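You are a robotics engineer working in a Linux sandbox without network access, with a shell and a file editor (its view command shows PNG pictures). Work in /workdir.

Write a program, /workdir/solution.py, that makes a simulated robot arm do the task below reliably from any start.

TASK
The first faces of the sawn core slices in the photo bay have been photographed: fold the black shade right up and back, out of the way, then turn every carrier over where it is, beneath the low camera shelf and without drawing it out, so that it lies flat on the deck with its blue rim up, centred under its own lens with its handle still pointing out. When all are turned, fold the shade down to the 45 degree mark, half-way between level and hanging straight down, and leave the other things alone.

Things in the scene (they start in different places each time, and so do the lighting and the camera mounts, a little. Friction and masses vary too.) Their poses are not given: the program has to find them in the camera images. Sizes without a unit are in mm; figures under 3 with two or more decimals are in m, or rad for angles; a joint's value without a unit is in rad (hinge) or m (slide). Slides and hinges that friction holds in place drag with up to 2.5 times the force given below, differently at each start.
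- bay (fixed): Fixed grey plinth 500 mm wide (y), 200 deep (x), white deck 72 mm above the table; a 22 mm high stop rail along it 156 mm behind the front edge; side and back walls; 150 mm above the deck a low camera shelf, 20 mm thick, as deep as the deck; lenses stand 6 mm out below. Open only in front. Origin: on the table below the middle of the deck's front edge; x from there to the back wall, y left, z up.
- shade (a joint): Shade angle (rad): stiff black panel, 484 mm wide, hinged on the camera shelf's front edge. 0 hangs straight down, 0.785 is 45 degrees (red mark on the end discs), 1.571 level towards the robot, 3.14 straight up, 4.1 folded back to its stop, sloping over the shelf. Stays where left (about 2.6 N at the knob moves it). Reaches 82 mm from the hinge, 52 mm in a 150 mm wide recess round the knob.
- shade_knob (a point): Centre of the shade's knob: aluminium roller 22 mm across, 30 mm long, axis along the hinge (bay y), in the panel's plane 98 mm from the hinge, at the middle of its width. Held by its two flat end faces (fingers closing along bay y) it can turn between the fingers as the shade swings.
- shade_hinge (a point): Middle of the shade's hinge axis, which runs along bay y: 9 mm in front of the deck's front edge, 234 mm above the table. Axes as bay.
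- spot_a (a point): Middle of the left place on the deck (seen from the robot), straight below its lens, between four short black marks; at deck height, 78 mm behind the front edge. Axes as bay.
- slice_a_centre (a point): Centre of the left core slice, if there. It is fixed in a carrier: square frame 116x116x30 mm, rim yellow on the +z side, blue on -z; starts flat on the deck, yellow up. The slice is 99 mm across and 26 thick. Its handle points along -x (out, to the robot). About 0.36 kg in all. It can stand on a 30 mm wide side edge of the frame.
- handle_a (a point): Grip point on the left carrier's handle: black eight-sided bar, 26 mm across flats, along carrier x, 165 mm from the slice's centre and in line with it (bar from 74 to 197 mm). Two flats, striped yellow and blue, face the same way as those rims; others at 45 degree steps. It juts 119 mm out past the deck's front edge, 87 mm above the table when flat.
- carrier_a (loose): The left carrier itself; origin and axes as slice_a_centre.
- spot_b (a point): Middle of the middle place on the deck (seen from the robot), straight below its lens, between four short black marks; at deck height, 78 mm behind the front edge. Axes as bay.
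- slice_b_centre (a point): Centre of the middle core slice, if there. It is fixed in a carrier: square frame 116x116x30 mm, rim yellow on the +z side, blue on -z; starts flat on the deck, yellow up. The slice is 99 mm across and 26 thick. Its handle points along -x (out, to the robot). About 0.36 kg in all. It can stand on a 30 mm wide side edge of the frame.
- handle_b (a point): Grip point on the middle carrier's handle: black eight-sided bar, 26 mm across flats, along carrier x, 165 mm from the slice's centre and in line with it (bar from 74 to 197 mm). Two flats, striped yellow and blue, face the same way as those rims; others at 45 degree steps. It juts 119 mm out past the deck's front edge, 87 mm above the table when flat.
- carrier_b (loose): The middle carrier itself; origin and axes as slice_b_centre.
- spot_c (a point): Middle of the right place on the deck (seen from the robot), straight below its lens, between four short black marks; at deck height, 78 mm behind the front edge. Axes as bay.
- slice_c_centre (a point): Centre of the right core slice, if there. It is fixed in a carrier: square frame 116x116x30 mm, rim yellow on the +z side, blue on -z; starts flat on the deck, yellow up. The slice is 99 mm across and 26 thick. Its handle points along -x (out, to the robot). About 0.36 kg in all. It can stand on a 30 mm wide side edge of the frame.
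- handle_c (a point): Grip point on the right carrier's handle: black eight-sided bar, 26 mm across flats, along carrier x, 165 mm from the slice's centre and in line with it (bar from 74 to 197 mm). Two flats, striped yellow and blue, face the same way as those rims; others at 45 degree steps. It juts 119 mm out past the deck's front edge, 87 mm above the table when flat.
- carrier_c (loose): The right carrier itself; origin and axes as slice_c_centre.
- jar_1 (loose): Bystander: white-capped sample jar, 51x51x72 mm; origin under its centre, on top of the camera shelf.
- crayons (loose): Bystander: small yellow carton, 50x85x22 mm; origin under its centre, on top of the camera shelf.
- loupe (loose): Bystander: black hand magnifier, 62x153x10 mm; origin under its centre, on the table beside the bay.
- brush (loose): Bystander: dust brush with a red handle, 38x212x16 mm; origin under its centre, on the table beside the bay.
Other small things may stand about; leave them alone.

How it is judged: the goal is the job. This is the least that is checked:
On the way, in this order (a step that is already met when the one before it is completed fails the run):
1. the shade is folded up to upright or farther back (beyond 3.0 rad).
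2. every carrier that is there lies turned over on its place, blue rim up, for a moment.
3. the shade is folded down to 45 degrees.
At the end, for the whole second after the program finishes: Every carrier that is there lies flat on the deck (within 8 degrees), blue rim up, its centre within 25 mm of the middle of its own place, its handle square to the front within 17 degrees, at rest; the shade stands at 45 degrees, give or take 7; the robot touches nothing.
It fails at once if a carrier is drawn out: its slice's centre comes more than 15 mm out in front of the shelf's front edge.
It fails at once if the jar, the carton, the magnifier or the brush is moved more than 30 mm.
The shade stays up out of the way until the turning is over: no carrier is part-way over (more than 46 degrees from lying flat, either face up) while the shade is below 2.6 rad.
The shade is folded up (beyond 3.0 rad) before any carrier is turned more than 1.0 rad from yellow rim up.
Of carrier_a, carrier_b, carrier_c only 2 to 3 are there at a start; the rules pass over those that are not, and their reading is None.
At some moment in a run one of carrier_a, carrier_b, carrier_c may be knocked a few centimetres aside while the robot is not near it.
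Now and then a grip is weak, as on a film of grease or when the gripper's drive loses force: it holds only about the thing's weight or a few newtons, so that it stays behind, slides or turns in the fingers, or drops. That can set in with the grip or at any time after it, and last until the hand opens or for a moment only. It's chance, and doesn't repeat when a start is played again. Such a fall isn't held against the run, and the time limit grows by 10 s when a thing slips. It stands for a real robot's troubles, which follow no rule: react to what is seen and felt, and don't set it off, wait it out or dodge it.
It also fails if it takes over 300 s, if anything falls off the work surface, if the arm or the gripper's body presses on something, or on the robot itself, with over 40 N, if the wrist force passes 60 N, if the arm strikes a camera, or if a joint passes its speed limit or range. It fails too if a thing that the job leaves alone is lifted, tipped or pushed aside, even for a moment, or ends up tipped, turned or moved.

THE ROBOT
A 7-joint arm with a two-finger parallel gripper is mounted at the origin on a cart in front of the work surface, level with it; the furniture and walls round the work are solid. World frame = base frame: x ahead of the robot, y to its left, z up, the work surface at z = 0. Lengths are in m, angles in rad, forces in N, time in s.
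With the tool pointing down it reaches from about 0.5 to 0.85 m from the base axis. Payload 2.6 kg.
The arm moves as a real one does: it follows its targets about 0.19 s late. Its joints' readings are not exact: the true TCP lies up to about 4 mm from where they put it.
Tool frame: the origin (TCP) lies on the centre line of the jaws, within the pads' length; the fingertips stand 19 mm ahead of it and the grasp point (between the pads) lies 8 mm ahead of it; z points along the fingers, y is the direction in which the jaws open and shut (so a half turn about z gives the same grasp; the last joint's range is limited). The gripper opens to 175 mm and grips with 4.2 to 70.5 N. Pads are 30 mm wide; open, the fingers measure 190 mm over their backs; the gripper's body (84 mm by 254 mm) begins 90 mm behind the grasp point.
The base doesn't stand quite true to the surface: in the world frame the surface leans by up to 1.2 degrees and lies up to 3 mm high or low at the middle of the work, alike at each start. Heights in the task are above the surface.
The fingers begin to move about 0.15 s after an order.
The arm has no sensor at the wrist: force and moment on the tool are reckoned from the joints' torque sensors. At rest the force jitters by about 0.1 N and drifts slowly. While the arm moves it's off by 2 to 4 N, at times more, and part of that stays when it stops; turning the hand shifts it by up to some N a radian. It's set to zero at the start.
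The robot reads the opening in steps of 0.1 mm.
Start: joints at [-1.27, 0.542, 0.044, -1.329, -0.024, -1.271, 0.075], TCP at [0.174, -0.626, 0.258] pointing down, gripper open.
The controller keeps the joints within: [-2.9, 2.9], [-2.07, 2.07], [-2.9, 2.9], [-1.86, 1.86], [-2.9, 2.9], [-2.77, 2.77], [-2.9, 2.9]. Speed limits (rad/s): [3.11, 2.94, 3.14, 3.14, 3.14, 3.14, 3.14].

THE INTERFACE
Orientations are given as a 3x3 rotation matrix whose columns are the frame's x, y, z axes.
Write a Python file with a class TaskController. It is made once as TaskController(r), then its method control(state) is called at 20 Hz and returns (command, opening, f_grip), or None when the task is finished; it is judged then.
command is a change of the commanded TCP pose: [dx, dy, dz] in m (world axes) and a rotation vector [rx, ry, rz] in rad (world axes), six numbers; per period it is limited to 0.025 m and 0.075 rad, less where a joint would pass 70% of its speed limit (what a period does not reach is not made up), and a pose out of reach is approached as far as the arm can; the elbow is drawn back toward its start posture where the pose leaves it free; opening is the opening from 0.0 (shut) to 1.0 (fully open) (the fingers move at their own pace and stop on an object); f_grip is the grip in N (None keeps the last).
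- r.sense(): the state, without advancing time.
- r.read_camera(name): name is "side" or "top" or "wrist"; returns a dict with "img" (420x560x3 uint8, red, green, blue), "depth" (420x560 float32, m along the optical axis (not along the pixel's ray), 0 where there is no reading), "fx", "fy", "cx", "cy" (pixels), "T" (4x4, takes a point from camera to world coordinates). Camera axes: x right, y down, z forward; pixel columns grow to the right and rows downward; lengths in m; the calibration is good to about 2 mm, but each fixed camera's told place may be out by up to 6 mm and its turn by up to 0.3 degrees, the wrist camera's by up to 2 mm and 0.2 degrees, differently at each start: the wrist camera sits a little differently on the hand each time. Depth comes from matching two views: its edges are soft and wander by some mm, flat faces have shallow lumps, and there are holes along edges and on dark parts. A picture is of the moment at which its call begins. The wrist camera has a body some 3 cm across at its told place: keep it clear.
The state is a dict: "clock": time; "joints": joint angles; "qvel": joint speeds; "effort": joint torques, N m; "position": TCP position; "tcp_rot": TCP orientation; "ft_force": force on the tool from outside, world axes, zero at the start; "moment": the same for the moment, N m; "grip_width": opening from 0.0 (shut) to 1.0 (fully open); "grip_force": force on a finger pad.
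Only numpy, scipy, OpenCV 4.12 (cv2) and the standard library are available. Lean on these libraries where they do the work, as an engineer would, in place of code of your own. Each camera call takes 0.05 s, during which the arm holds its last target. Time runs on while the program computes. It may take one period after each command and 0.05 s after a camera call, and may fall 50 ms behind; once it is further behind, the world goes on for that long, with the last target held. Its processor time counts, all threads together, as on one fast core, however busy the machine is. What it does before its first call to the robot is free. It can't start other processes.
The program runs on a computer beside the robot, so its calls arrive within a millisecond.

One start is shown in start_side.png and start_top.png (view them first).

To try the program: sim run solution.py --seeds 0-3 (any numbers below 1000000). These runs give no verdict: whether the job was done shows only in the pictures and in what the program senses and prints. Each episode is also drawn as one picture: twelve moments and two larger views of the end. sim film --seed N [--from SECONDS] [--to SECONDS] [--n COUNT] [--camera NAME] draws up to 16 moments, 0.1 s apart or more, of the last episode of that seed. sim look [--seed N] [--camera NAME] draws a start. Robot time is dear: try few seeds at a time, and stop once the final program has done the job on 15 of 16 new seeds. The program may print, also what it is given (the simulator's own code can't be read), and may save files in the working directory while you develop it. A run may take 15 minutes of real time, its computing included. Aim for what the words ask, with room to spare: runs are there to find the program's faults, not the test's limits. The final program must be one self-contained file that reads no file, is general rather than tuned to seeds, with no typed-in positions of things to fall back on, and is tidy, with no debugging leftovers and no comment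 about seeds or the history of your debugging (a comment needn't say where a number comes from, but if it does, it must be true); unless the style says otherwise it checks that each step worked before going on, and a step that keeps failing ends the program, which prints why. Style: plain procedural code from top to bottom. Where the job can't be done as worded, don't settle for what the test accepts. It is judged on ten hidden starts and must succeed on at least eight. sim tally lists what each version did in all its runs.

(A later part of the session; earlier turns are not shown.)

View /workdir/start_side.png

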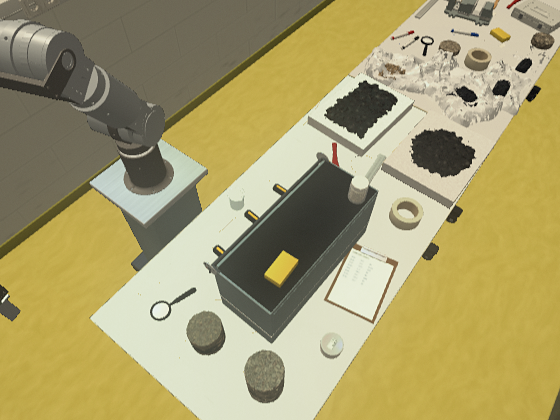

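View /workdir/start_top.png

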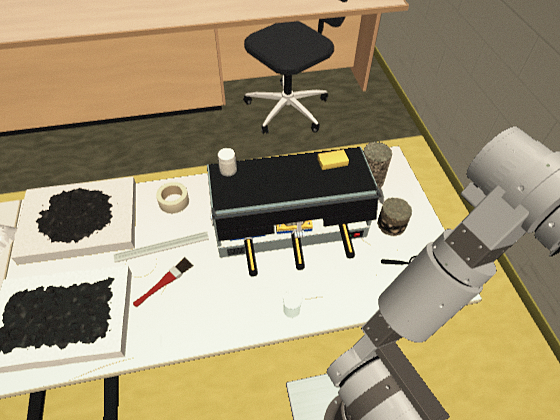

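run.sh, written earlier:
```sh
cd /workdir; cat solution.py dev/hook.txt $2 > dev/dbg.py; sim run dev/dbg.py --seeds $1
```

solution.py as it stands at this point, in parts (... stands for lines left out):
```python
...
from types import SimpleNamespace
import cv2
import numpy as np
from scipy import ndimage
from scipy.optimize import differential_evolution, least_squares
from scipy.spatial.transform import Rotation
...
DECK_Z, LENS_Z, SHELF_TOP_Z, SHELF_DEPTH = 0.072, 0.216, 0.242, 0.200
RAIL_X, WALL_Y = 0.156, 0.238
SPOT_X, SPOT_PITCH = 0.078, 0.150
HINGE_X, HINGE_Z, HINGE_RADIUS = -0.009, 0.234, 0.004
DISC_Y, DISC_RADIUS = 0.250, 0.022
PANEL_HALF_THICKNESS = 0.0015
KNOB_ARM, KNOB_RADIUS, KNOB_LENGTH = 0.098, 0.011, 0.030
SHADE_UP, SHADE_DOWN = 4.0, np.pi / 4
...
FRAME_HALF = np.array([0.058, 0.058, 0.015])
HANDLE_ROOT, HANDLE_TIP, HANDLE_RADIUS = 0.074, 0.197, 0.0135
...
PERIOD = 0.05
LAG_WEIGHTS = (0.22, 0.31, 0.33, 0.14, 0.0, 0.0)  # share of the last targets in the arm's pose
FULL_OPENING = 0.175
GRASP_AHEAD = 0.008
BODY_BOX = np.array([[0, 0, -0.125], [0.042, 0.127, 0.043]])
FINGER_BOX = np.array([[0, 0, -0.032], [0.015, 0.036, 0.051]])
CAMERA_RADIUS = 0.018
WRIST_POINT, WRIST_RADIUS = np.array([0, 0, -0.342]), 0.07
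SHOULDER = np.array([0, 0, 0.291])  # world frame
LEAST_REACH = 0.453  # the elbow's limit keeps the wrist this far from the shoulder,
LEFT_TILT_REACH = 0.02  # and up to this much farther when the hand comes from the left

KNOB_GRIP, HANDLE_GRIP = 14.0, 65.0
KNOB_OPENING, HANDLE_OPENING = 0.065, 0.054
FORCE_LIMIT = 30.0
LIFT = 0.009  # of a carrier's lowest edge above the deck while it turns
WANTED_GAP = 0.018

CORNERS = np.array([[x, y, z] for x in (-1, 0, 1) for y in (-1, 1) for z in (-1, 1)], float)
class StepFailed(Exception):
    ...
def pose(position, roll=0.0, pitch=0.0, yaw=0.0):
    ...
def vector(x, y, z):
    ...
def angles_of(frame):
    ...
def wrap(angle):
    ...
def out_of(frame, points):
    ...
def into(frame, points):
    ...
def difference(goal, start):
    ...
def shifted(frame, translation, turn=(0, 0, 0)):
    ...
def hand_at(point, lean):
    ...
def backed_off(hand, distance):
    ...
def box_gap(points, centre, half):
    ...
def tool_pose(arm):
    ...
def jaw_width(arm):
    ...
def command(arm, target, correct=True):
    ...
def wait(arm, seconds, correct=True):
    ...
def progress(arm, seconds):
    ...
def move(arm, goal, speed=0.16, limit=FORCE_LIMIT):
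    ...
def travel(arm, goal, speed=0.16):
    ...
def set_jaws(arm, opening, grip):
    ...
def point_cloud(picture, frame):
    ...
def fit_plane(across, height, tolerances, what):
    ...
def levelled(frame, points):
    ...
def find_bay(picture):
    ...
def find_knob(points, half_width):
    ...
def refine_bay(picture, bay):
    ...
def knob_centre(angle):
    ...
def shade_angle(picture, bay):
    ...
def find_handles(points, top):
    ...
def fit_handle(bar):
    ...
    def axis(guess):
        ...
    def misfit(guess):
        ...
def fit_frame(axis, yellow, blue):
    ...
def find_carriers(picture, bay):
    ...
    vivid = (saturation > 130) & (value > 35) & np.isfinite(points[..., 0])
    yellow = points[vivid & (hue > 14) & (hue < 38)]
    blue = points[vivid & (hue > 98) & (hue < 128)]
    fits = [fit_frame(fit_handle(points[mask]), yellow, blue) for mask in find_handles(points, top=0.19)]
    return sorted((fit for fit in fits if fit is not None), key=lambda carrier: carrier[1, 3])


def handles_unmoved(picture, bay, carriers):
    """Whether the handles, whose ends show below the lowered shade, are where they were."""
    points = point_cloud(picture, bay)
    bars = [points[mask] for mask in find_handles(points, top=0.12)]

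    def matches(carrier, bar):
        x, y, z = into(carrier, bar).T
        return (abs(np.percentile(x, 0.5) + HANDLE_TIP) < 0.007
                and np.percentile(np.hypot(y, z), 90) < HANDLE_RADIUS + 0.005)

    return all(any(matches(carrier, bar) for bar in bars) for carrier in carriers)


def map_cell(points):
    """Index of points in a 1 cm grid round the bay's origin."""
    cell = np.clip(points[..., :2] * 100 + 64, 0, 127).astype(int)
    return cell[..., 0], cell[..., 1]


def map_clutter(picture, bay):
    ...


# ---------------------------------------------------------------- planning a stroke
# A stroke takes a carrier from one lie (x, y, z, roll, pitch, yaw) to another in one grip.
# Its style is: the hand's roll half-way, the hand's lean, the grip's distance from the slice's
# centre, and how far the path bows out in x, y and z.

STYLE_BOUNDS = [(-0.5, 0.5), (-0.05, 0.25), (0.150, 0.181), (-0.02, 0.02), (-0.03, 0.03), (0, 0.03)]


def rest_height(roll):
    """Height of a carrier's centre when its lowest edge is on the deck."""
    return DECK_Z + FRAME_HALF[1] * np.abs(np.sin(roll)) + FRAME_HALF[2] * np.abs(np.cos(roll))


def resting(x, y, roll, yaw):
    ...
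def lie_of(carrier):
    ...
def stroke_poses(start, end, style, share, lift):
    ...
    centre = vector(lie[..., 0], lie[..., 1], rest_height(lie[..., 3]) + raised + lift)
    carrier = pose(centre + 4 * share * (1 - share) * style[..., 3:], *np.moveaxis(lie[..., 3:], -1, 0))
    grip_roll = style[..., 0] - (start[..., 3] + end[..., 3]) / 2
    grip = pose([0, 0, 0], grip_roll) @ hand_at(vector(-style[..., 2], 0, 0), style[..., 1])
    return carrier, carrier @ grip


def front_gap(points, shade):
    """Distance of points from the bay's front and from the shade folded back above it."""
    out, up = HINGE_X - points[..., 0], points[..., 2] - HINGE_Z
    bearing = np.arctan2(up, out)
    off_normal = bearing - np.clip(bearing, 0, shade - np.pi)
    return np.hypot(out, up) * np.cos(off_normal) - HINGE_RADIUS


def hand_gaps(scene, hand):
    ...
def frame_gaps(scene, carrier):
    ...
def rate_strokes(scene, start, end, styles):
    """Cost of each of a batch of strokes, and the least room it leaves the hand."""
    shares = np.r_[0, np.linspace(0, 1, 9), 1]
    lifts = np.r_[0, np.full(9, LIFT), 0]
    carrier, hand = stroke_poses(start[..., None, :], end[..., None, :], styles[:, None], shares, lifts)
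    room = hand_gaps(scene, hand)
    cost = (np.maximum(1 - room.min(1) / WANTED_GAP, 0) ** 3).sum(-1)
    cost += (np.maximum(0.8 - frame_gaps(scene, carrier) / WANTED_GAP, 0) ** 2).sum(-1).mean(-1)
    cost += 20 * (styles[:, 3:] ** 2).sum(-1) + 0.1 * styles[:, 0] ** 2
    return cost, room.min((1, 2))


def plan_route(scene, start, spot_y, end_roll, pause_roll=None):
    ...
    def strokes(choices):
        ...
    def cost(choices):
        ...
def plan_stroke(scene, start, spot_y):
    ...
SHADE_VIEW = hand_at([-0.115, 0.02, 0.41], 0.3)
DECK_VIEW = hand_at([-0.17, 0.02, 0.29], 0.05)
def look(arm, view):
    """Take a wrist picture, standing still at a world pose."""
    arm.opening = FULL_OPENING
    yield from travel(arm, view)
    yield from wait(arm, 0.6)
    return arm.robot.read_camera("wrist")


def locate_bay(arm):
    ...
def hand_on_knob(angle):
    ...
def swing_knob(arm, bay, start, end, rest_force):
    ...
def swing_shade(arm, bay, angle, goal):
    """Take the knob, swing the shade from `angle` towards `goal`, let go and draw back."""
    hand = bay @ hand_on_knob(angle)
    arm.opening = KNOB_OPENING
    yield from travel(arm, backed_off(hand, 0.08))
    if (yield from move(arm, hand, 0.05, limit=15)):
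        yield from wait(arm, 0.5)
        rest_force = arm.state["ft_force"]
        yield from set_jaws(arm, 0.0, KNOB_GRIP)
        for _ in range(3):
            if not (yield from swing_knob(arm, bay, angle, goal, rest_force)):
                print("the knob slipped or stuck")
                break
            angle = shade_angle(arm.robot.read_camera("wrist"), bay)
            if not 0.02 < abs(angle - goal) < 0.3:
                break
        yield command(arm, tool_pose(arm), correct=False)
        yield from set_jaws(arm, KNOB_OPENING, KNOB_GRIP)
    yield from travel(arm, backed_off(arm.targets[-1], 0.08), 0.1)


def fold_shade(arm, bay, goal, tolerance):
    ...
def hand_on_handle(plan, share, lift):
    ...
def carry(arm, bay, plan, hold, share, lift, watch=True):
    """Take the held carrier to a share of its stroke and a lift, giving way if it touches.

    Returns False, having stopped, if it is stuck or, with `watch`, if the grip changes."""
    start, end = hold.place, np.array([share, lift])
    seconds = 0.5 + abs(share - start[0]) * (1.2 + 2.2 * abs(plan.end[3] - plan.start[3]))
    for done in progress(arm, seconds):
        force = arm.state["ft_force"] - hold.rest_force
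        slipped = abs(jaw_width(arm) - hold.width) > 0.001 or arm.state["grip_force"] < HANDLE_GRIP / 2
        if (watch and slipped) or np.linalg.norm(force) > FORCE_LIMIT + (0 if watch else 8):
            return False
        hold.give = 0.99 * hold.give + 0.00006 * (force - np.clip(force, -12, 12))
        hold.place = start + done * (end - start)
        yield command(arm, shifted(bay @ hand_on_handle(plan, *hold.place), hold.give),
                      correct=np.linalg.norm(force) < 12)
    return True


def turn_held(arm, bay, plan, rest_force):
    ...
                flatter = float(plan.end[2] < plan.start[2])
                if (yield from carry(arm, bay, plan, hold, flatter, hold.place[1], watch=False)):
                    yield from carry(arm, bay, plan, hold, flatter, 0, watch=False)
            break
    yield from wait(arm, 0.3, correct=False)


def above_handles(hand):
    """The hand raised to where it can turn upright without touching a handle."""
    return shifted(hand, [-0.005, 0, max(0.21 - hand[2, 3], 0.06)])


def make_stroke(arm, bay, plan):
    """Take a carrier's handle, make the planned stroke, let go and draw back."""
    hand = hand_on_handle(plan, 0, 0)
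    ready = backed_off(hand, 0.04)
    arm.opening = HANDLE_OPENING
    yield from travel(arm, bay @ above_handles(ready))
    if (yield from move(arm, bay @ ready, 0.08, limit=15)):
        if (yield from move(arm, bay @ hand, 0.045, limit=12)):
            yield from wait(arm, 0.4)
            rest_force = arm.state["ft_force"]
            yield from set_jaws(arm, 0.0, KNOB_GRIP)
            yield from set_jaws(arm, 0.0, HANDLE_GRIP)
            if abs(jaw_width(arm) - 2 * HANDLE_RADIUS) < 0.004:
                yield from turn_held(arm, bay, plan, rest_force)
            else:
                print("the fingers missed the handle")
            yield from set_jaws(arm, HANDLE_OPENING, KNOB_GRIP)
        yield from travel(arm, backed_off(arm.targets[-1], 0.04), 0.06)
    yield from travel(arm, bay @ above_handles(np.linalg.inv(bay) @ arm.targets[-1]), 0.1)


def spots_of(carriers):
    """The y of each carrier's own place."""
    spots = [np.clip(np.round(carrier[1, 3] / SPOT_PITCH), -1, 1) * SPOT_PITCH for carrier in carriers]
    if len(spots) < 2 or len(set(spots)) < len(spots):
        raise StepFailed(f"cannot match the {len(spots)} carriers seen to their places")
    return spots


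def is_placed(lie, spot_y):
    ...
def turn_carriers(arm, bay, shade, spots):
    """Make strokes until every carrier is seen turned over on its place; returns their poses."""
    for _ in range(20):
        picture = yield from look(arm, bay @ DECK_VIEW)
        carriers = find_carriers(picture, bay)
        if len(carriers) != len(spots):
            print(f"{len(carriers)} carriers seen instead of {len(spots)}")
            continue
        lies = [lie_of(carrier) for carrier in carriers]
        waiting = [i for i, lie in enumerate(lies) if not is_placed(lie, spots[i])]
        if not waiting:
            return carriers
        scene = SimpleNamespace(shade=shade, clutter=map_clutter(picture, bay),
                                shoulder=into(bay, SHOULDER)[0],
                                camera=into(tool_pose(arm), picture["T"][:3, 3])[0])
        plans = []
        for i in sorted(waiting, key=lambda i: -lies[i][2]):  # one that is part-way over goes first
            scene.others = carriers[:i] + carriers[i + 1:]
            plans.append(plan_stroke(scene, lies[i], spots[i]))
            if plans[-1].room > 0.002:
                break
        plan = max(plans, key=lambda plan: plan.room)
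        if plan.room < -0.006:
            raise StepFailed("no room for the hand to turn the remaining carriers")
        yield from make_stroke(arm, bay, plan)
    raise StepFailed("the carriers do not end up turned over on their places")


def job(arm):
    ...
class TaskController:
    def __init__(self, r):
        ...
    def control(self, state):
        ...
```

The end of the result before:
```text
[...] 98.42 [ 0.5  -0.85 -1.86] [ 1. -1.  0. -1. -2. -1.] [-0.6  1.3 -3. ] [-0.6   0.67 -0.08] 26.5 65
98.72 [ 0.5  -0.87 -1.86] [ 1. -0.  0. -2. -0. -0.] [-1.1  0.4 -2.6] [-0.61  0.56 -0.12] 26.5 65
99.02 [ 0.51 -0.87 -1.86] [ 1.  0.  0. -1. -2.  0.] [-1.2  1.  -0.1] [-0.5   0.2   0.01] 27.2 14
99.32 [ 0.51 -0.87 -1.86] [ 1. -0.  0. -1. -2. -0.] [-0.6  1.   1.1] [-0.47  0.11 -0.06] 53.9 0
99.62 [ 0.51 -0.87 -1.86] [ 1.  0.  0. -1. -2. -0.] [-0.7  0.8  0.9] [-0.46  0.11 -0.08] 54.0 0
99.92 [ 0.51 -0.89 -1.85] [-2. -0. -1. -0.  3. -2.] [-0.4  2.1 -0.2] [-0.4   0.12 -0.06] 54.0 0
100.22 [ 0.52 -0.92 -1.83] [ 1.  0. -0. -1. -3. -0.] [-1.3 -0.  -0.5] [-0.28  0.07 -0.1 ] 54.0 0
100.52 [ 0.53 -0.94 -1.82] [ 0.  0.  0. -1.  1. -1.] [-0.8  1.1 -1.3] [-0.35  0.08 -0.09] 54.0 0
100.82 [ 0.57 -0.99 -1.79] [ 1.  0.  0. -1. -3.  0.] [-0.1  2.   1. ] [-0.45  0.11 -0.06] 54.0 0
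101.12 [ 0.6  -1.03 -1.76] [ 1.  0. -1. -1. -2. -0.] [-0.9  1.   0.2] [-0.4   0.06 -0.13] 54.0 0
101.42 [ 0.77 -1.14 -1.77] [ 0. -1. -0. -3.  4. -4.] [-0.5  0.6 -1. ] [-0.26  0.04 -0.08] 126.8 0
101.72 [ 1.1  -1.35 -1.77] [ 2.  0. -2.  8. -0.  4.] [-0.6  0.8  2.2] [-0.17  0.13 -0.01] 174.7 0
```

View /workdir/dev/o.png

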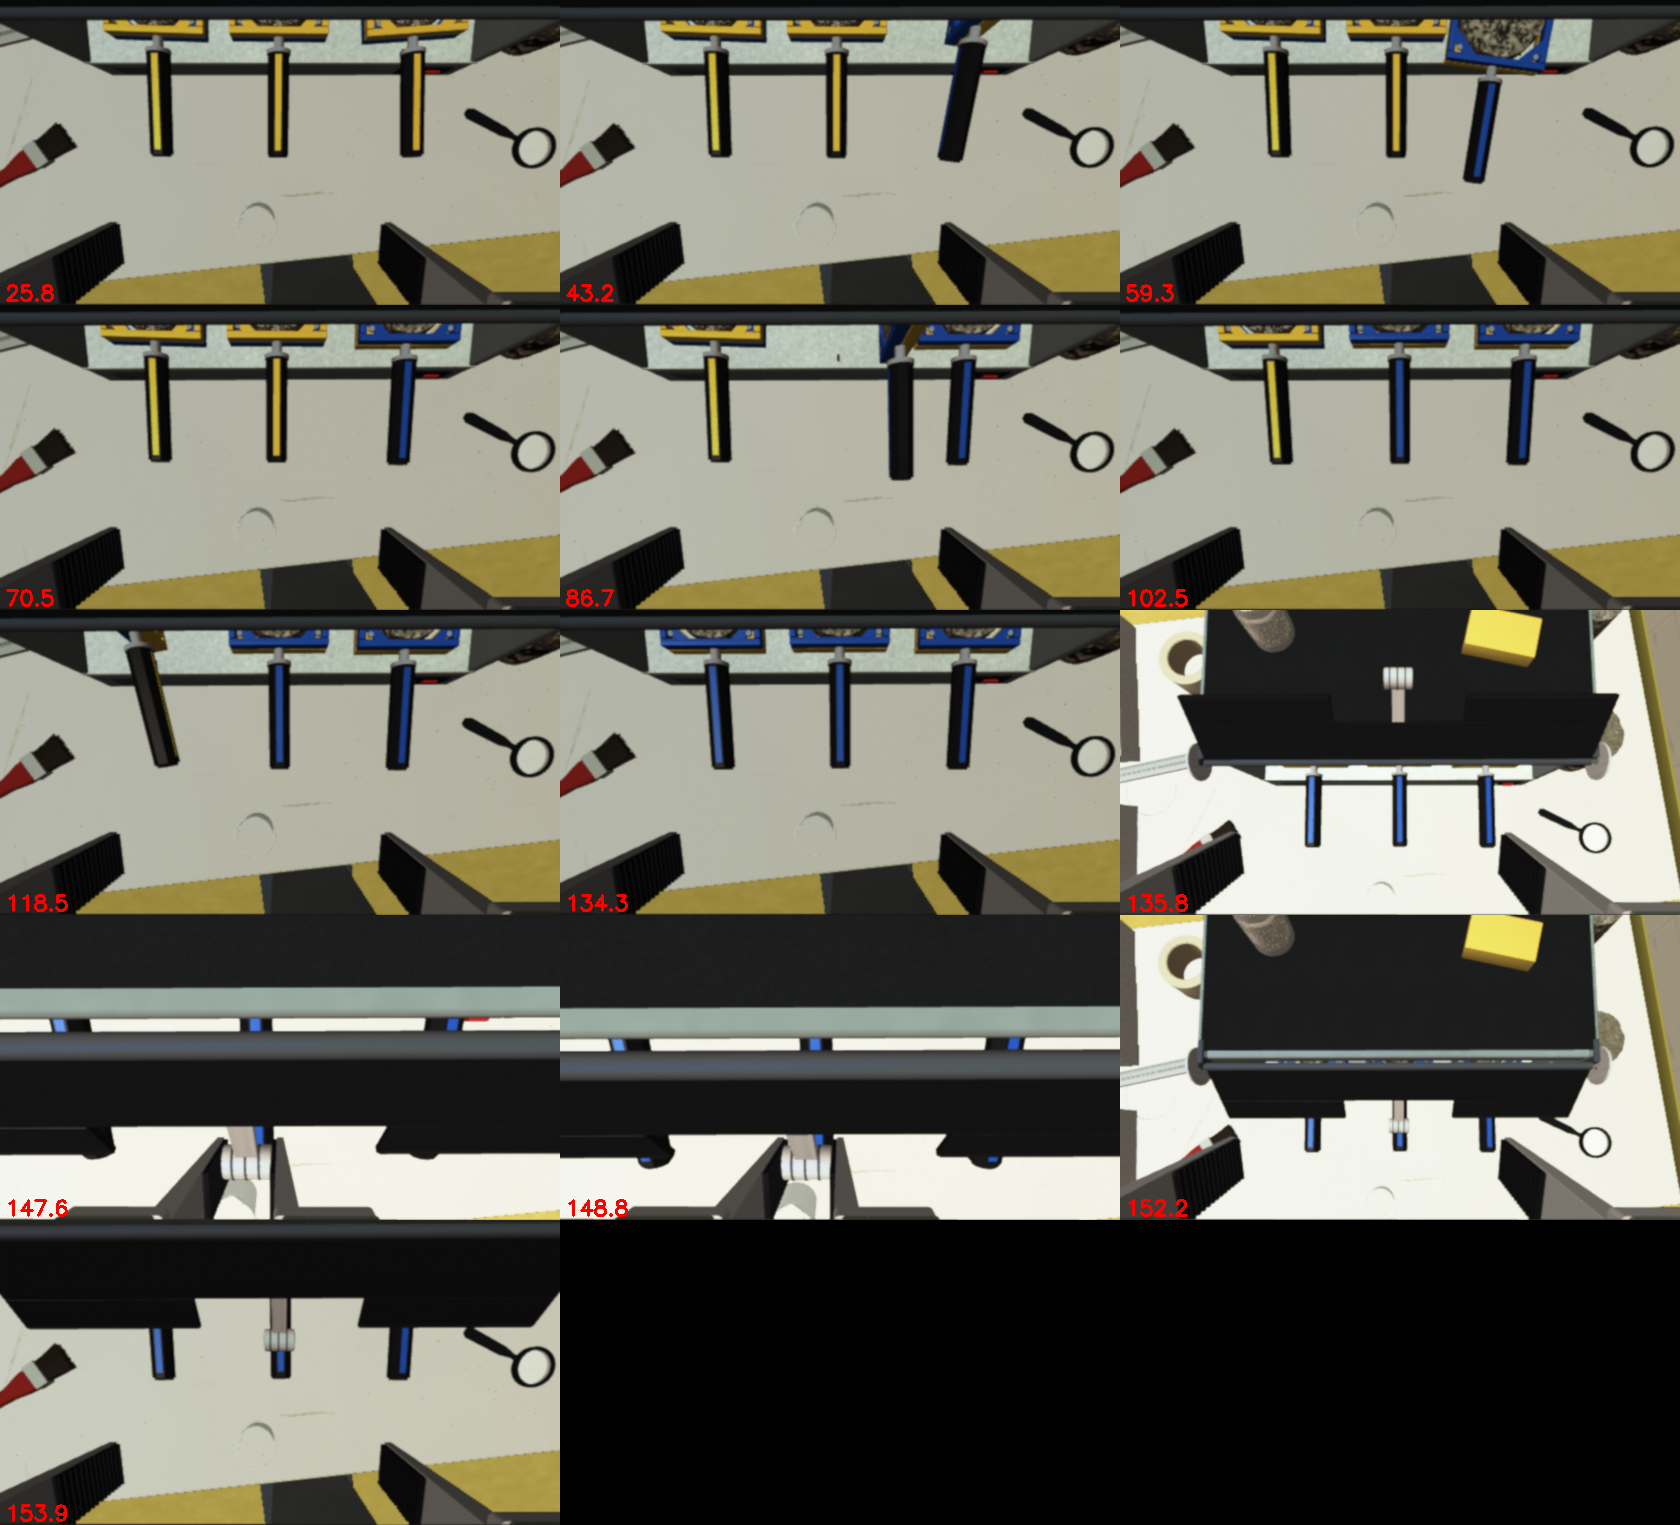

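```bash
cd /workdir; sim film --seed 2 --from 56 --to 59.3 --n 12 --camera wrist
```

View /workdir/pics/part_2_0.png

```text
picture: /workdir/pics/part_0_2.png
```

```text
The path /workdir/pics/part_2_0.png does not exist. Please provide a valid path.
```

View /workdir/pics/part_0_2.png

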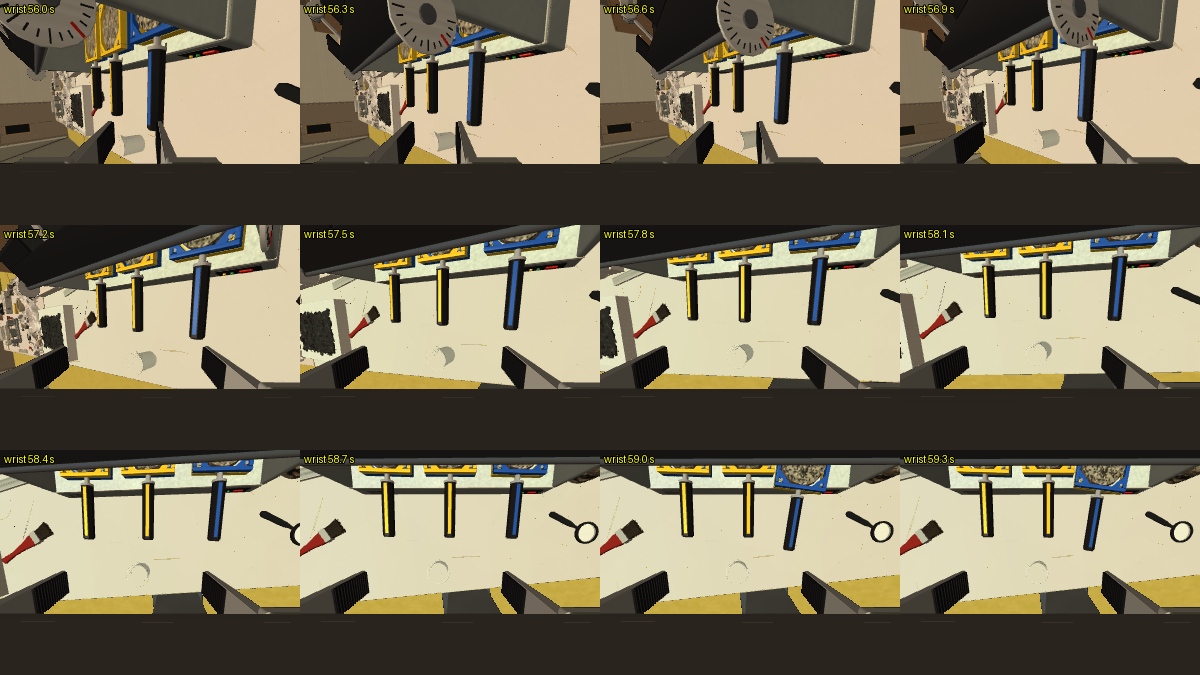

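```bash
cd /workdir; python3 - <<'E'
s=open('solution.py').read()
def R(a,b):
    global s
    assert a in s,a; s=s.replace(a,b)
a=s.index('def handles_unmoved');b=s.index('def map_cell')
s=s[:a]+'''def depth_beyond(picture, point):
    """How far past a world point the camera sees; NaN where it has no reading."""
    x, y, z = into(picture["T"], point)[0]
    row, column = round(picture["fy"] * y / z + picture["cy"]), round(picture["fx"] * x / z + picture["cx"])
    if z <= 0 or min(row, column) < 2:
        return np.nan
    patch = picture["depth"][row - 2:row + 3, column - 2:column + 3]
    return np.median(patch[patch > 0]) - z if np.count_nonzero(patch) > 8 else np.nan


def handles_unmoved(picture, bay, carriers):
    """False if the camera sees through where a handle should be, or sees a handle past its tip."""
    probes = vector(np.array([-0.013, 0.010, 0.03, 0.05, 0.07, 0.09]) - HANDLE_TIP, 0, 0)
    for carrier in carriers:
        past_tip, *on_bar = [depth_beyond(picture, point) for point in out_of(bay @ carrier, probes)]
        if abs(past_tip + HANDLE_RADIUS) < 0.008 or any(beyond > 0.005 for beyond in on_bar):
            return False
    return True


'''+s[b:]
a=s.index('def above_handles');b=s.index('def make_stroke')
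s=s[:a]+s[b:]
R('''def front_gap''','''def way_out(hand):
    """The hand drawn back off a handle, and then raised to where it can turn upright."""
    clear = backed_off(hand, 0.04)
    above = clear.copy()
    above[..., :3, 3] += vector(-0.012, 0, np.maximum(0.21 - clear[..., 2, 3], 0.06))
    return clear, above


def front_gap''')
R('''    room = hand_gaps(scene, hand)
    cost = (np.maximum(1 - room.min(1) / WANTED_GAP, 0) ** 3).sum(-1)
''','''    clear, above = way_out(hand[:, [0, -1]])
    rising = [clear + share * (above - clear) for share in (0, 0.25, 0.5, 0.8)]
    room = hand_gaps(scene, np.concatenate([hand, *rising], axis=1))
    cost = np.maximum(1 - room.min(1) / WANTED_GAP, 0) ** 3 @ GAP_WEIGHTS
''')
R('''(0, 0.03)]
''','''(0, 0.03)]
GAP_WEIGHTS = np.array([1, 1, 1, 1, 2, 3, 3, 1, 1])  # in the order of `hand_gaps`
''')
R('(0.150, 0.181)','(0.13, 0.181)')
R('''    arm.opening = FULL_OPENING
    yield from travel(arm, view)
    yield from wait(arm, 0.6)''','''    yield from travel(arm, view)
    arm.opening = FULL_OPENING
    yield from wait(arm, 0.7)''')
a=s.index('def make_stroke');b=s.index('def spots_of')
s=s[:a]+'''def make_stroke(arm, bay, plan, carriers):
    """Take a carrier's handle, make the planned stroke, let go and draw back."""
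    hand = hand_on_handle(plan, 0, 0)
    clear, above = way_out(hand)
    yield from travel(arm, bay @ DECK_VIEW)
    arm.opening = HANDLE_OPENING
    yield from travel(arm, bay @ above)
    yield from wait(arm, 0.2)
    if not handles_unmoved(arm.robot.read_camera("wrist"), bay, carriers):
        print("a carrier has moved; looking again")
        return
    if (yield from move(arm, bay @ clear, 0.08, limit=15)):
        if (yield from move(arm, bay @ hand, 0.045, limit=12)):
            yield from wait(arm, 0.4)
            rest_force = arm.state["ft_force"]
            yield from set_jaws(arm, 0.0, LIGHT_GRIP)
            yield from set_jaws(arm, 0.0, FIRM_GRIP)
            if abs(jaw_width(arm) - 2 * HANDLE_RADIUS) < 0.004:
                yield from turn_held(arm, bay, plan, rest_force)
            else:
                print("the fingers missed the handle")
            yield from set_jaws(arm, HANDLE_OPENING, LIGHT_GRIP)
        clear, above = way_out(np.linalg.inv(bay) @ arm.targets[-1])
        yield from travel(arm, bay @ clear, 0.06)
    yield from travel(arm, bay @ above, 0.1)


'''.replace("    yield from travel(arm, bay @ DECK_VIEW)\n","")+s[b:]
R('make_stroke(arm, bay, plan)\n','make_stroke(arm, bay, plan, carriers)\n')
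s=s.replace('KNOB_GRIP','LIGHT_GRIP').replace('HANDLE_GRIP','FIRM_GRIP')
R('hold.width) > 0.001','hold.width) > 0.00065')
R('''            angle = shade_angle(arm.robot.read_camera("wrist"), bay)
''','''            try:
                angle = shade_angle(arm.robot.read_camera("wrist"), bay)
            except StepFailed:  # the hand hides the knob; it is looked at again from farther off
                break
''')
open('solution.py','w').write(s)
E
time sh dev/run.sh 3,8,9,11 || true
```

```text
seed 3: ran (206.42 s, 5.27 s of it while the program computed)
  peaks (forces smoothed over 0.04 s; joint_speed as a share of its limit): {'wrist_N': 26.7, 'joint_speed': 0.58}
  printed:
    5.3 refine_bay [ 0.549  0.031  0.004  0.019 -0.012  0.016]
    6.5 shade_angle 0.298
    19.2 shade_angle 4.016
    20.9    swing_shade maxF 25.3 w 175.0..65.0
    22.9 shade_angle 4.005
    24.9 find_carriers [ 0.081 -0.147  0.086 -0.017  0.004 -0.026] [ 0.075 -0.004  0.086  0.     0.001 -0.014] [0.077 0.153 0.086 0.    0.    0.044]
    26.0 find_carriers [ 0.082 -0.148  0.086  0.     0.002 -0.031] [ 0.075 -0.004  0.086  0.     0.002 -0.015] [ 0.079  0.153  0.086  0.    -0.002  0.04 ]
    26.0 plan_stroke [ 0.079 -0.147  1.571 -0.183] [ 0.495 -0.016  0.181 -0.006 -0.006  0.002] cost 0.08 room 15.2
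    38.0    turn_held maxF 7.3 w 26.5..26.5
    43.7 find_carriers [ 0.062 -0.086  0.13  -0.838 -0.006 -0.207] [ 0.074  0.002  0.086  0.    -0.002 -0.046] [0.079 0.152 0.086 0.    0.001 0.036]
    43.7 plan_stroke [ 0.066 -0.169 -1.571 -0.043] [ 0.018  0.014  0.161  0.006 -0.016  0.001] cost 0.44 room 20.6
    53.3    turn_held maxF 7.1 w 26.7..26.7
    57.2 find_carriers [ 0.067 -0.162  0.087  0.    -0.001  0.034] [ 0.074  0.001  0.086 -0.017 -0.003 -0.053] [0.077 0.153 0.086 0.    0.001 0.038]
    57.2 plan_stroke [ 0.071 -0.142 -1.571 -0.197] [0.152 0.088 0.174 0.012 0.006 0.006] cost 0.11 room 15.2
    70.4    turn_held maxF 7.4 w 26.2..26.2
    74.2 find_carriers [ 0.07  -0.148  0.129 -1.536  0.003 -0.21 ] [ 0.074  0.001  0.087 -0.017 -0.006 -0.056] [0.078 0.153 0.086 0.    0.001 0.036]
    74.2 plan_stroke [ 0.078 -0.15  -3.142  0.   ] [ 0.495 -0.032  0.18  -0.004  0.     0.004] cost 0.04 room 15.5
    87.0    turn_held maxF 7.0 w 26.5..26.5
    91.0 find_carriers [ 0.078 -0.154  0.086  3.142  0.001 -0.019] [ 0.073  0.002  0.087 -0.017 -0.005 -0.049] [ 0.076  0.153  0.086 -0.     0.     0.044]
    91.0 plan_stroke [ 0.064 -0.07   1.571  0.004] [0.331 0.051 0.18  0.017 0.027 0.004] cost 0.85 room 14.8
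    102.8    turn_held maxF 7.2 w 26.7..26.7
    107.9 find_carriers [ 0.077 -0.155  0.086  3.124  0.002 -0.022] [ 0.065 -0.065  0.129  1.571 -0.003  0.014] [0.078 0.152 0.086 0.    0.001 0.035]
    107.9 plan_stroke [ 0.078 -0.     3.142  0.   ] [-0.27   0.05   0.181  0.009  0.007  0.005] cost 0.78 room 2.7
    119.8    turn_held maxF 7.6 w 26.5..26.5
    123.9 find_carriers [ 0.08  -0.156  0.086  3.142  0.003 -0.028] [0.079 0.005 0.086 3.124 0.002 0.024] [0.077 0.154 0.085 0.    0.003 0.047]
    123.9 plan_stroke [0.08  0.143 1.571 0.19 ] [-0.24   0.11   0.174 -0.002  0.013  0.005] cost 0.14 room 16.9
    the carrier slipped or stuck
    134.2    turn_held maxF 12.0 w 26.4..25.8
    139.2 find_carriers [ 0.079 -0.154  0.087  3.142 -0.001 -0.02 ] [ 0.079  0.001  0.086  3.142  0.001 -0.001] [0.076 0.163 0.086 0.017 0.001 0.123]
    139.2 plan_stroke [0.08  0.147 1.571 0.127] [-0.168  0.081  0.175 -0.002 -0.004  0.002] cost 0.12 room 16.9
    the carrier slipped or stuck
    147.2    turn_held maxF 5.7 w 26.1..25.8
    152.0 find_carriers [ 0.078 -0.155  0.087  3.142 -0.    -0.021] [ 0.078  0.002  0.086  3.142 -0.001  0.008] [0.078 0.162 0.086 0.017 0.002 0.126]
    152.0 plan_stroke [0.073 0.133 1.571 0.147] [-0.155  0.064  0.179 -0.002 -0.003  0.003] cost 0.13 room 17.0
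    164.8    turn_held maxF 7.4 w 26.1..26.1
    168.8 find_carriers [ 0.079 -0.155  0.086 -3.142  0.002 -0.024] [0.079 0.003 0.086 3.142 0.001 0.011] [ 0.073  0.134  0.129  1.518 -0.004  0.141]
    168.8 plan_stroke [0.078 0.15  3.142 0.   ] [-0.5    0.002  0.181 -0.005 -0.001  0.002] cost 0.09 room 12.6
    181.2    turn_held maxF 7.9 w 26.5..26.5
    185.0 find_carriers [ 0.076 -0.153  0.086  3.142  0.001 -0.008] [0.079 0.004 0.086 3.142 0.002 0.017] [0.08  0.153 0.086 3.142 0.    0.021]
    186.6 shade_angle 4.003
    198.4 shade_angle 0.864
    199.6 shade_angle 0.785
    201.3    swing_shade maxF 9.7 w 175.0..65.0
    203.1 shade_angle 0.803
    done: 3 carriers turned, shade at 46.0 degrees
    log 092888
seed 8: ran (113.95 s, 1.45 s of it while the program computed)
  peaks (forces smoothed over 0.04 s; joint_speed as a share of its limit): {'wrist_N': 17.93, 'joint_speed': 0.51}
  printed:
    5.1 refine_bay [ 0.568  0.024  0.003  0.019 -0.009 -0.135]
    6.2 shade_angle 0.289
    18.9 shade_angle 3.977
    20.0 shade_angle 3.998
    21.6    swing_shade maxF 22.9 w 175.0..65.0
    23.6 shade_angle 3.991
    25.3 find_carriers [ 0.086 -0.119  0.087  0.    -0.005  0.004] [ 0.069  0.019  0.086 -0.017  0.    -0.153]
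    26.4 find_carriers [ 0.085 -0.119  0.087  0.    -0.004  0.005] [ 0.07   0.018  0.087 -0.017 -0.002 -0.154]
    26.4 plan_stroke [ 0.082 -0.164  1.571 -0.106] [ 0.436  0.062  0.169 -0.008  0.006  0.001] cost 0.04 room 16.1
    38.2    turn_held maxF 12.2 w 26.7..26.7
    43.7 find_carriers [ 0.083 -0.161  0.13   1.641 -0.003 -0.108] [ 0.071  0.018  0.086 -0.017  0.002 -0.153]
    43.7 plan_stroke [ 0.078 -0.15   3.142  0.   ] [ 0.093  0.084  0.179 -0.002 -0.006  0.003] cost 0.00 room 16.8
    55.0    turn_held maxF 11.4 w 25.8..25.8
    60.0 find_carriers [ 0.08  -0.147  0.086  3.142  0.003 -0.004] [ 0.071  0.017  0.087 -0.017 -0.002 -0.161]
    60.0 plan_stroke [ 0.069  0.006 -1.571  0.094] [-0.483 -0.049  0.18  -0.008 -0.001  0.004] cost 0.04 room 15.5
    71.6    turn_held maxF 11.3 w 26.5..26.5
    76.7 find_carriers [ 0.078 -0.147  0.087  3.142 -0.    -0.002] [ 0.069 -0.002  0.129 -1.571 -0.003  0.075]
    76.7 plan_stroke [ 0.078  0.    -3.142  0.   ] [-0.025  0.077  0.181  0.008 -0.004  0.003] cost 0.00 room 16.5
    88.3    turn_held maxF 11.3 w 25.6..25.6
    92.8 find_carriers [ 0.079 -0.146  0.086  3.142  0.004  0.006] [ 0.077 -0.005  0.087  3.142 -0.002 -0.004]
    94.4 shade_angle 3.987
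    106.2 shade_angle 0.866
    107.5 shade_angle 0.783
    109.1    swing_shade maxF 16.7 w 175.0..65.0
    111.0 shade_angle 0.788
    done: 2 carriers turned, shade at 45.2 degrees
    log 352413
seed 9: ran (69.29 s, 0.84 s of it while the program computed)
  peaks (forces smoothed over 0.04 s; joint_speed as a share of its limit): {'wrist_N': 11.25, 'joint_speed': 0.4}
  printed:
    5.2 refine_bay [ 0.592  0.035 -0.001  0.016 -0.015  0.07 ]
    6.3 shade_angle 0.495
    18.3 shade_angle 3.897
    19.6 shade_angle 3.993
    21.2    swing_shade maxF 13.4 w 175.0..65.0
    23.2 shade_angle 4.002
    24.9 find_carriers [ 0.087 -0.143  0.089  0.    -0.005 -0.028] [ 0.079 -0.003  0.088  0.    -0.    -0.083] [ 0.086  0.161  0.089 -0.017 -0.005 -0.074]
    26.0 find_carriers [ 0.086 -0.144  0.089  0.    -0.002 -0.035] [ 0.08  -0.001  0.088  0.    -0.002 -0.072] [ 0.087  0.16   0.088 -0.017 -0.003 -0.077]
    26.0 plan_stroke [ 0.071 -0.103  1.571 -0.125] [ 0.429  0.114  0.17  -0.006 -0.006  0.003] cost 0.16 room 22.4
    37.9    turn_held maxF 8.8 w 26.7..26.7
    43.1 find_carriers [ 0.073 -0.105  0.131  1.588 -0.    -0.118] [ 0.079 -0.001  0.089 -0.    -0.004 -0.07 ] [ 0.087  0.162  0.089 -0.017 -0.004 -0.068]
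    43.1 plan_stroke [ 0.078 -0.15   3.142  0.   ] [-0.314  0.15   0.181  0.008  0.002  0.006] cost 0.18 room 9.0
    a carrier has moved; looking again
    48.3 find_carriers [ 0.079 -0.001  0.089 -0.017 -0.003 -0.104] [ 0.087  0.16   0.088 -0.017  0.001 -0.077]
    2 carriers seen instead of 3
    49.4 find_carriers [ 0.08  -0.002  0.088 -0.017 -0.001 -0.11 ] [ 0.087  0.162  0.088 -0.017  0.001 -0.067]
    2 carriers seen instead of 3
    50.6 find_carriers [ 0.08  -0.001  0.088 -0.017 -0.001 -0.101] [ 0.087  0.161  0.089 -0.017 -0.003 -0.075]
    2 carriers seen instead of 3
    51.7 find_carriers [ 0.079  0.     0.088  0.    -0.001 -0.096] [ 0.087  0.161  0.089 -0.017 -0.005 -0.075]
    2 carriers seen instead of 3
    52.9 find_carriers [ 0.078 -0.001  0.089  0.    -0.005 -0.104] [ 0.087  0.16   0.088 -0.035  0.    -0.078]
    2 carriers seen instead of 3
    54.0 find_carriers [ 0.079 -0.001  0.088 -0.017 -0.003 -0.108] [ 0.087  0.161  0.088 -0.017 -0.002 -0.074]
    2 carriers seen instead of 3
    55.2 find_carriers [ 0.08   0.     0.088 -0.017 -0.001 -0.095] [ 0.088  0.162  0.089 -0.017 -0.009 -0.068]
    2 carriers seen instead of 3
    56.3 find_carriers [ 0.08  -0.001  0.088 -0.    -0.002 -0.106] [ 0.087  0.16   0.088 -0.017  0.002 -0.078]
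    2 carriers seen instead of 3
    57.5 find_carriers [ 0.08  -0.     0.089 -0.    -0.003 -0.1  ] [ 0.087  0.161  0.088 -0.017  0.002 -0.073]
    2 carriers seen instead of 3
    58.6 find_carriers [ 0.08  -0.001  0.088 -0.017 -0.001 -0.105] [ 0.086  0.16   0.088 -0.017 -0.001 -0.077]
    2 carriers seen instead of 3
    59.8 find_carriers [ 0.079 -0.001  0.088 -0.    -0.001 -0.108] [ 0.085  0.162  0.089 -0.017 -0.005 -0.067]
    2 carriers seen instead of 3
    60.9 find_carriers [ 0.079 -0.001  0.088 -0.017 -0.    -0.106] [ 0.088  0.161  0.088 -0.035 -0.002 -0.07 ]
    2 carriers seen instead of 3
    62.1 find_carriers [ 0.08   0.     0.088 -0.017  0.002 -0.097] [ 0.086  0.161  0.089 -0.017 -0.004 -0.076]
    2 carriers seen instead of 3
    63.2 find_carriers [ 0.077  0.     0.088  0.    -0.001 -0.099] [ 0.087  0.161  0.088 -0.017 -0.    -0.076]
    2 carriers seen instead of 3
    64.4 find_carriers [ 0.08   0.     0.088 -0.017 -0.002 -0.101] [ 0.088  0.161  0.088 -0.017 -0.001 -0.071]
    2 carriers seen instead of 3
    65.5 find_carriers [ 0.079  0.     0.089  0.    -0.003 -0.098] [ 0.088  0.162  0.088 -0.017  0.001 -0.067]
    2 carriers seen instead of 3
    66.7 find_carriers [ 0.08  -0.001  0.089 -0.017 -0.002 -0.105] [ 0.087  0.161  0.088 -0.017 -0.001 -0.071]
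    2 carriers seen instead of 3
    67.8 find_carriers [ 0.079  0.     0.088 -0.017  0.001 -0.094] [ 0.088  0.161  0.088 -0.017 -0.001 -0.075]
    2 carriers seen instead of 3
    stopped: the carriers do not end up turned over on their places
    log 387352
seed 11: ran (114.27 s, 1.52 s of it while the program computed)
  peaks (forces smoothed over 0.04 s; joint_speed as a share of its limit): {'wrist_N': 9.8, 'joint_speed': 0.64}
  printed:
    5.2 refine_bay [ 0.554  0.009  0.002  0.016 -0.011 -0.053]
    6.3 shade_angle 0.414
    18.6 shade_angle 3.98
    19.6 shade_angle 3.997
    21.3    swing_shade maxF 11.8 w 175.0..65.0
    23.2 shade_angle 3.995
    25.1 find_carriers [ 0.071 -0.165  0.087  0.    -0.001  0.004] [ 0.072  0.012  0.086  0.    -0.001  0.027]
    26.3 find_carriers [ 0.094 -0.157  0.086  0.017  0.     0.031] [0.074 0.013 0.086 0.    0.    0.034]
    26.3 plan_stroke [ 0.08  -0.134  1.571 -0.146] [ 0.499  0.016  0.181 -0.015 -0.004  0.002] cost 0.22 room 12.9
    38.4    turn_held maxF 9.5 w 26.5..26.5
    43.9 find_carriers [ 0.084 -0.131  0.129  1.623 -0.001 -0.137] [ 0.073  0.012  0.087  0.    -0.003  0.031]
    43.9 plan_stroke [ 0.078 -0.15   3.142  0.   ] [ 0.166  0.076  0.181 -0.001 -0.     0.006] cost 0.02 room 15.0
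    55.0    turn_held maxF 6.7 w 26.1..26.1
    60.3 find_carriers [ 0.08  -0.147  0.087  3.142 -0.001  0.003] [ 0.073  0.013  0.087  0.    -0.006  0.034]
    60.3 plan_stroke [0.073 0.013 1.571 0.06 ] [-0.097  0.092  0.169  0.009  0.003  0.002] cost 0.07 room 17.3
    72.9    turn_held maxF 6.8 w 25.8..25.8
    77.2 find_carriers [ 0.08  -0.146  0.086  3.142  0.001  0.009] [0.073 0.013 0.129 1.553 0.    0.054]
    77.2 plan_stroke [0.078 0.    3.142 0.   ] [-0.433  0.017  0.181 -0.008  0.004  0.002] cost 0.12 room 12.0
    89.4    turn_held maxF 8.8 w 26.5..26.5
    93.1 find_carriers [ 0.08  -0.146  0.087 -3.142 -0.003  0.009] [0.079 0.    0.086 3.142 0.001 0.009]
    94.7 shade_angle 3.99
    106.4 shade_angle 0.813
    107.6 shade_angle 0.784
    109.2    swing_shade maxF 10.7 w 175.0..65.0
    111.1 shade_angle 0.787
    done: 2 carriers turned, shade at 45.1 degrees
    log 329972
seed 3 drawn, picture: /workdir/pics/film_20_3.png
seed 8 drawn, picture: /workdir/pics/film_20_8.png
seed 9 drawn, picture: /workdir/pics/film_20_9.png
seed 11 drawn, picture: /workdir/pics/film_20_11.png
4 run

real	6m5.234s
user	0m0.040s
sys	0m0.030s
```

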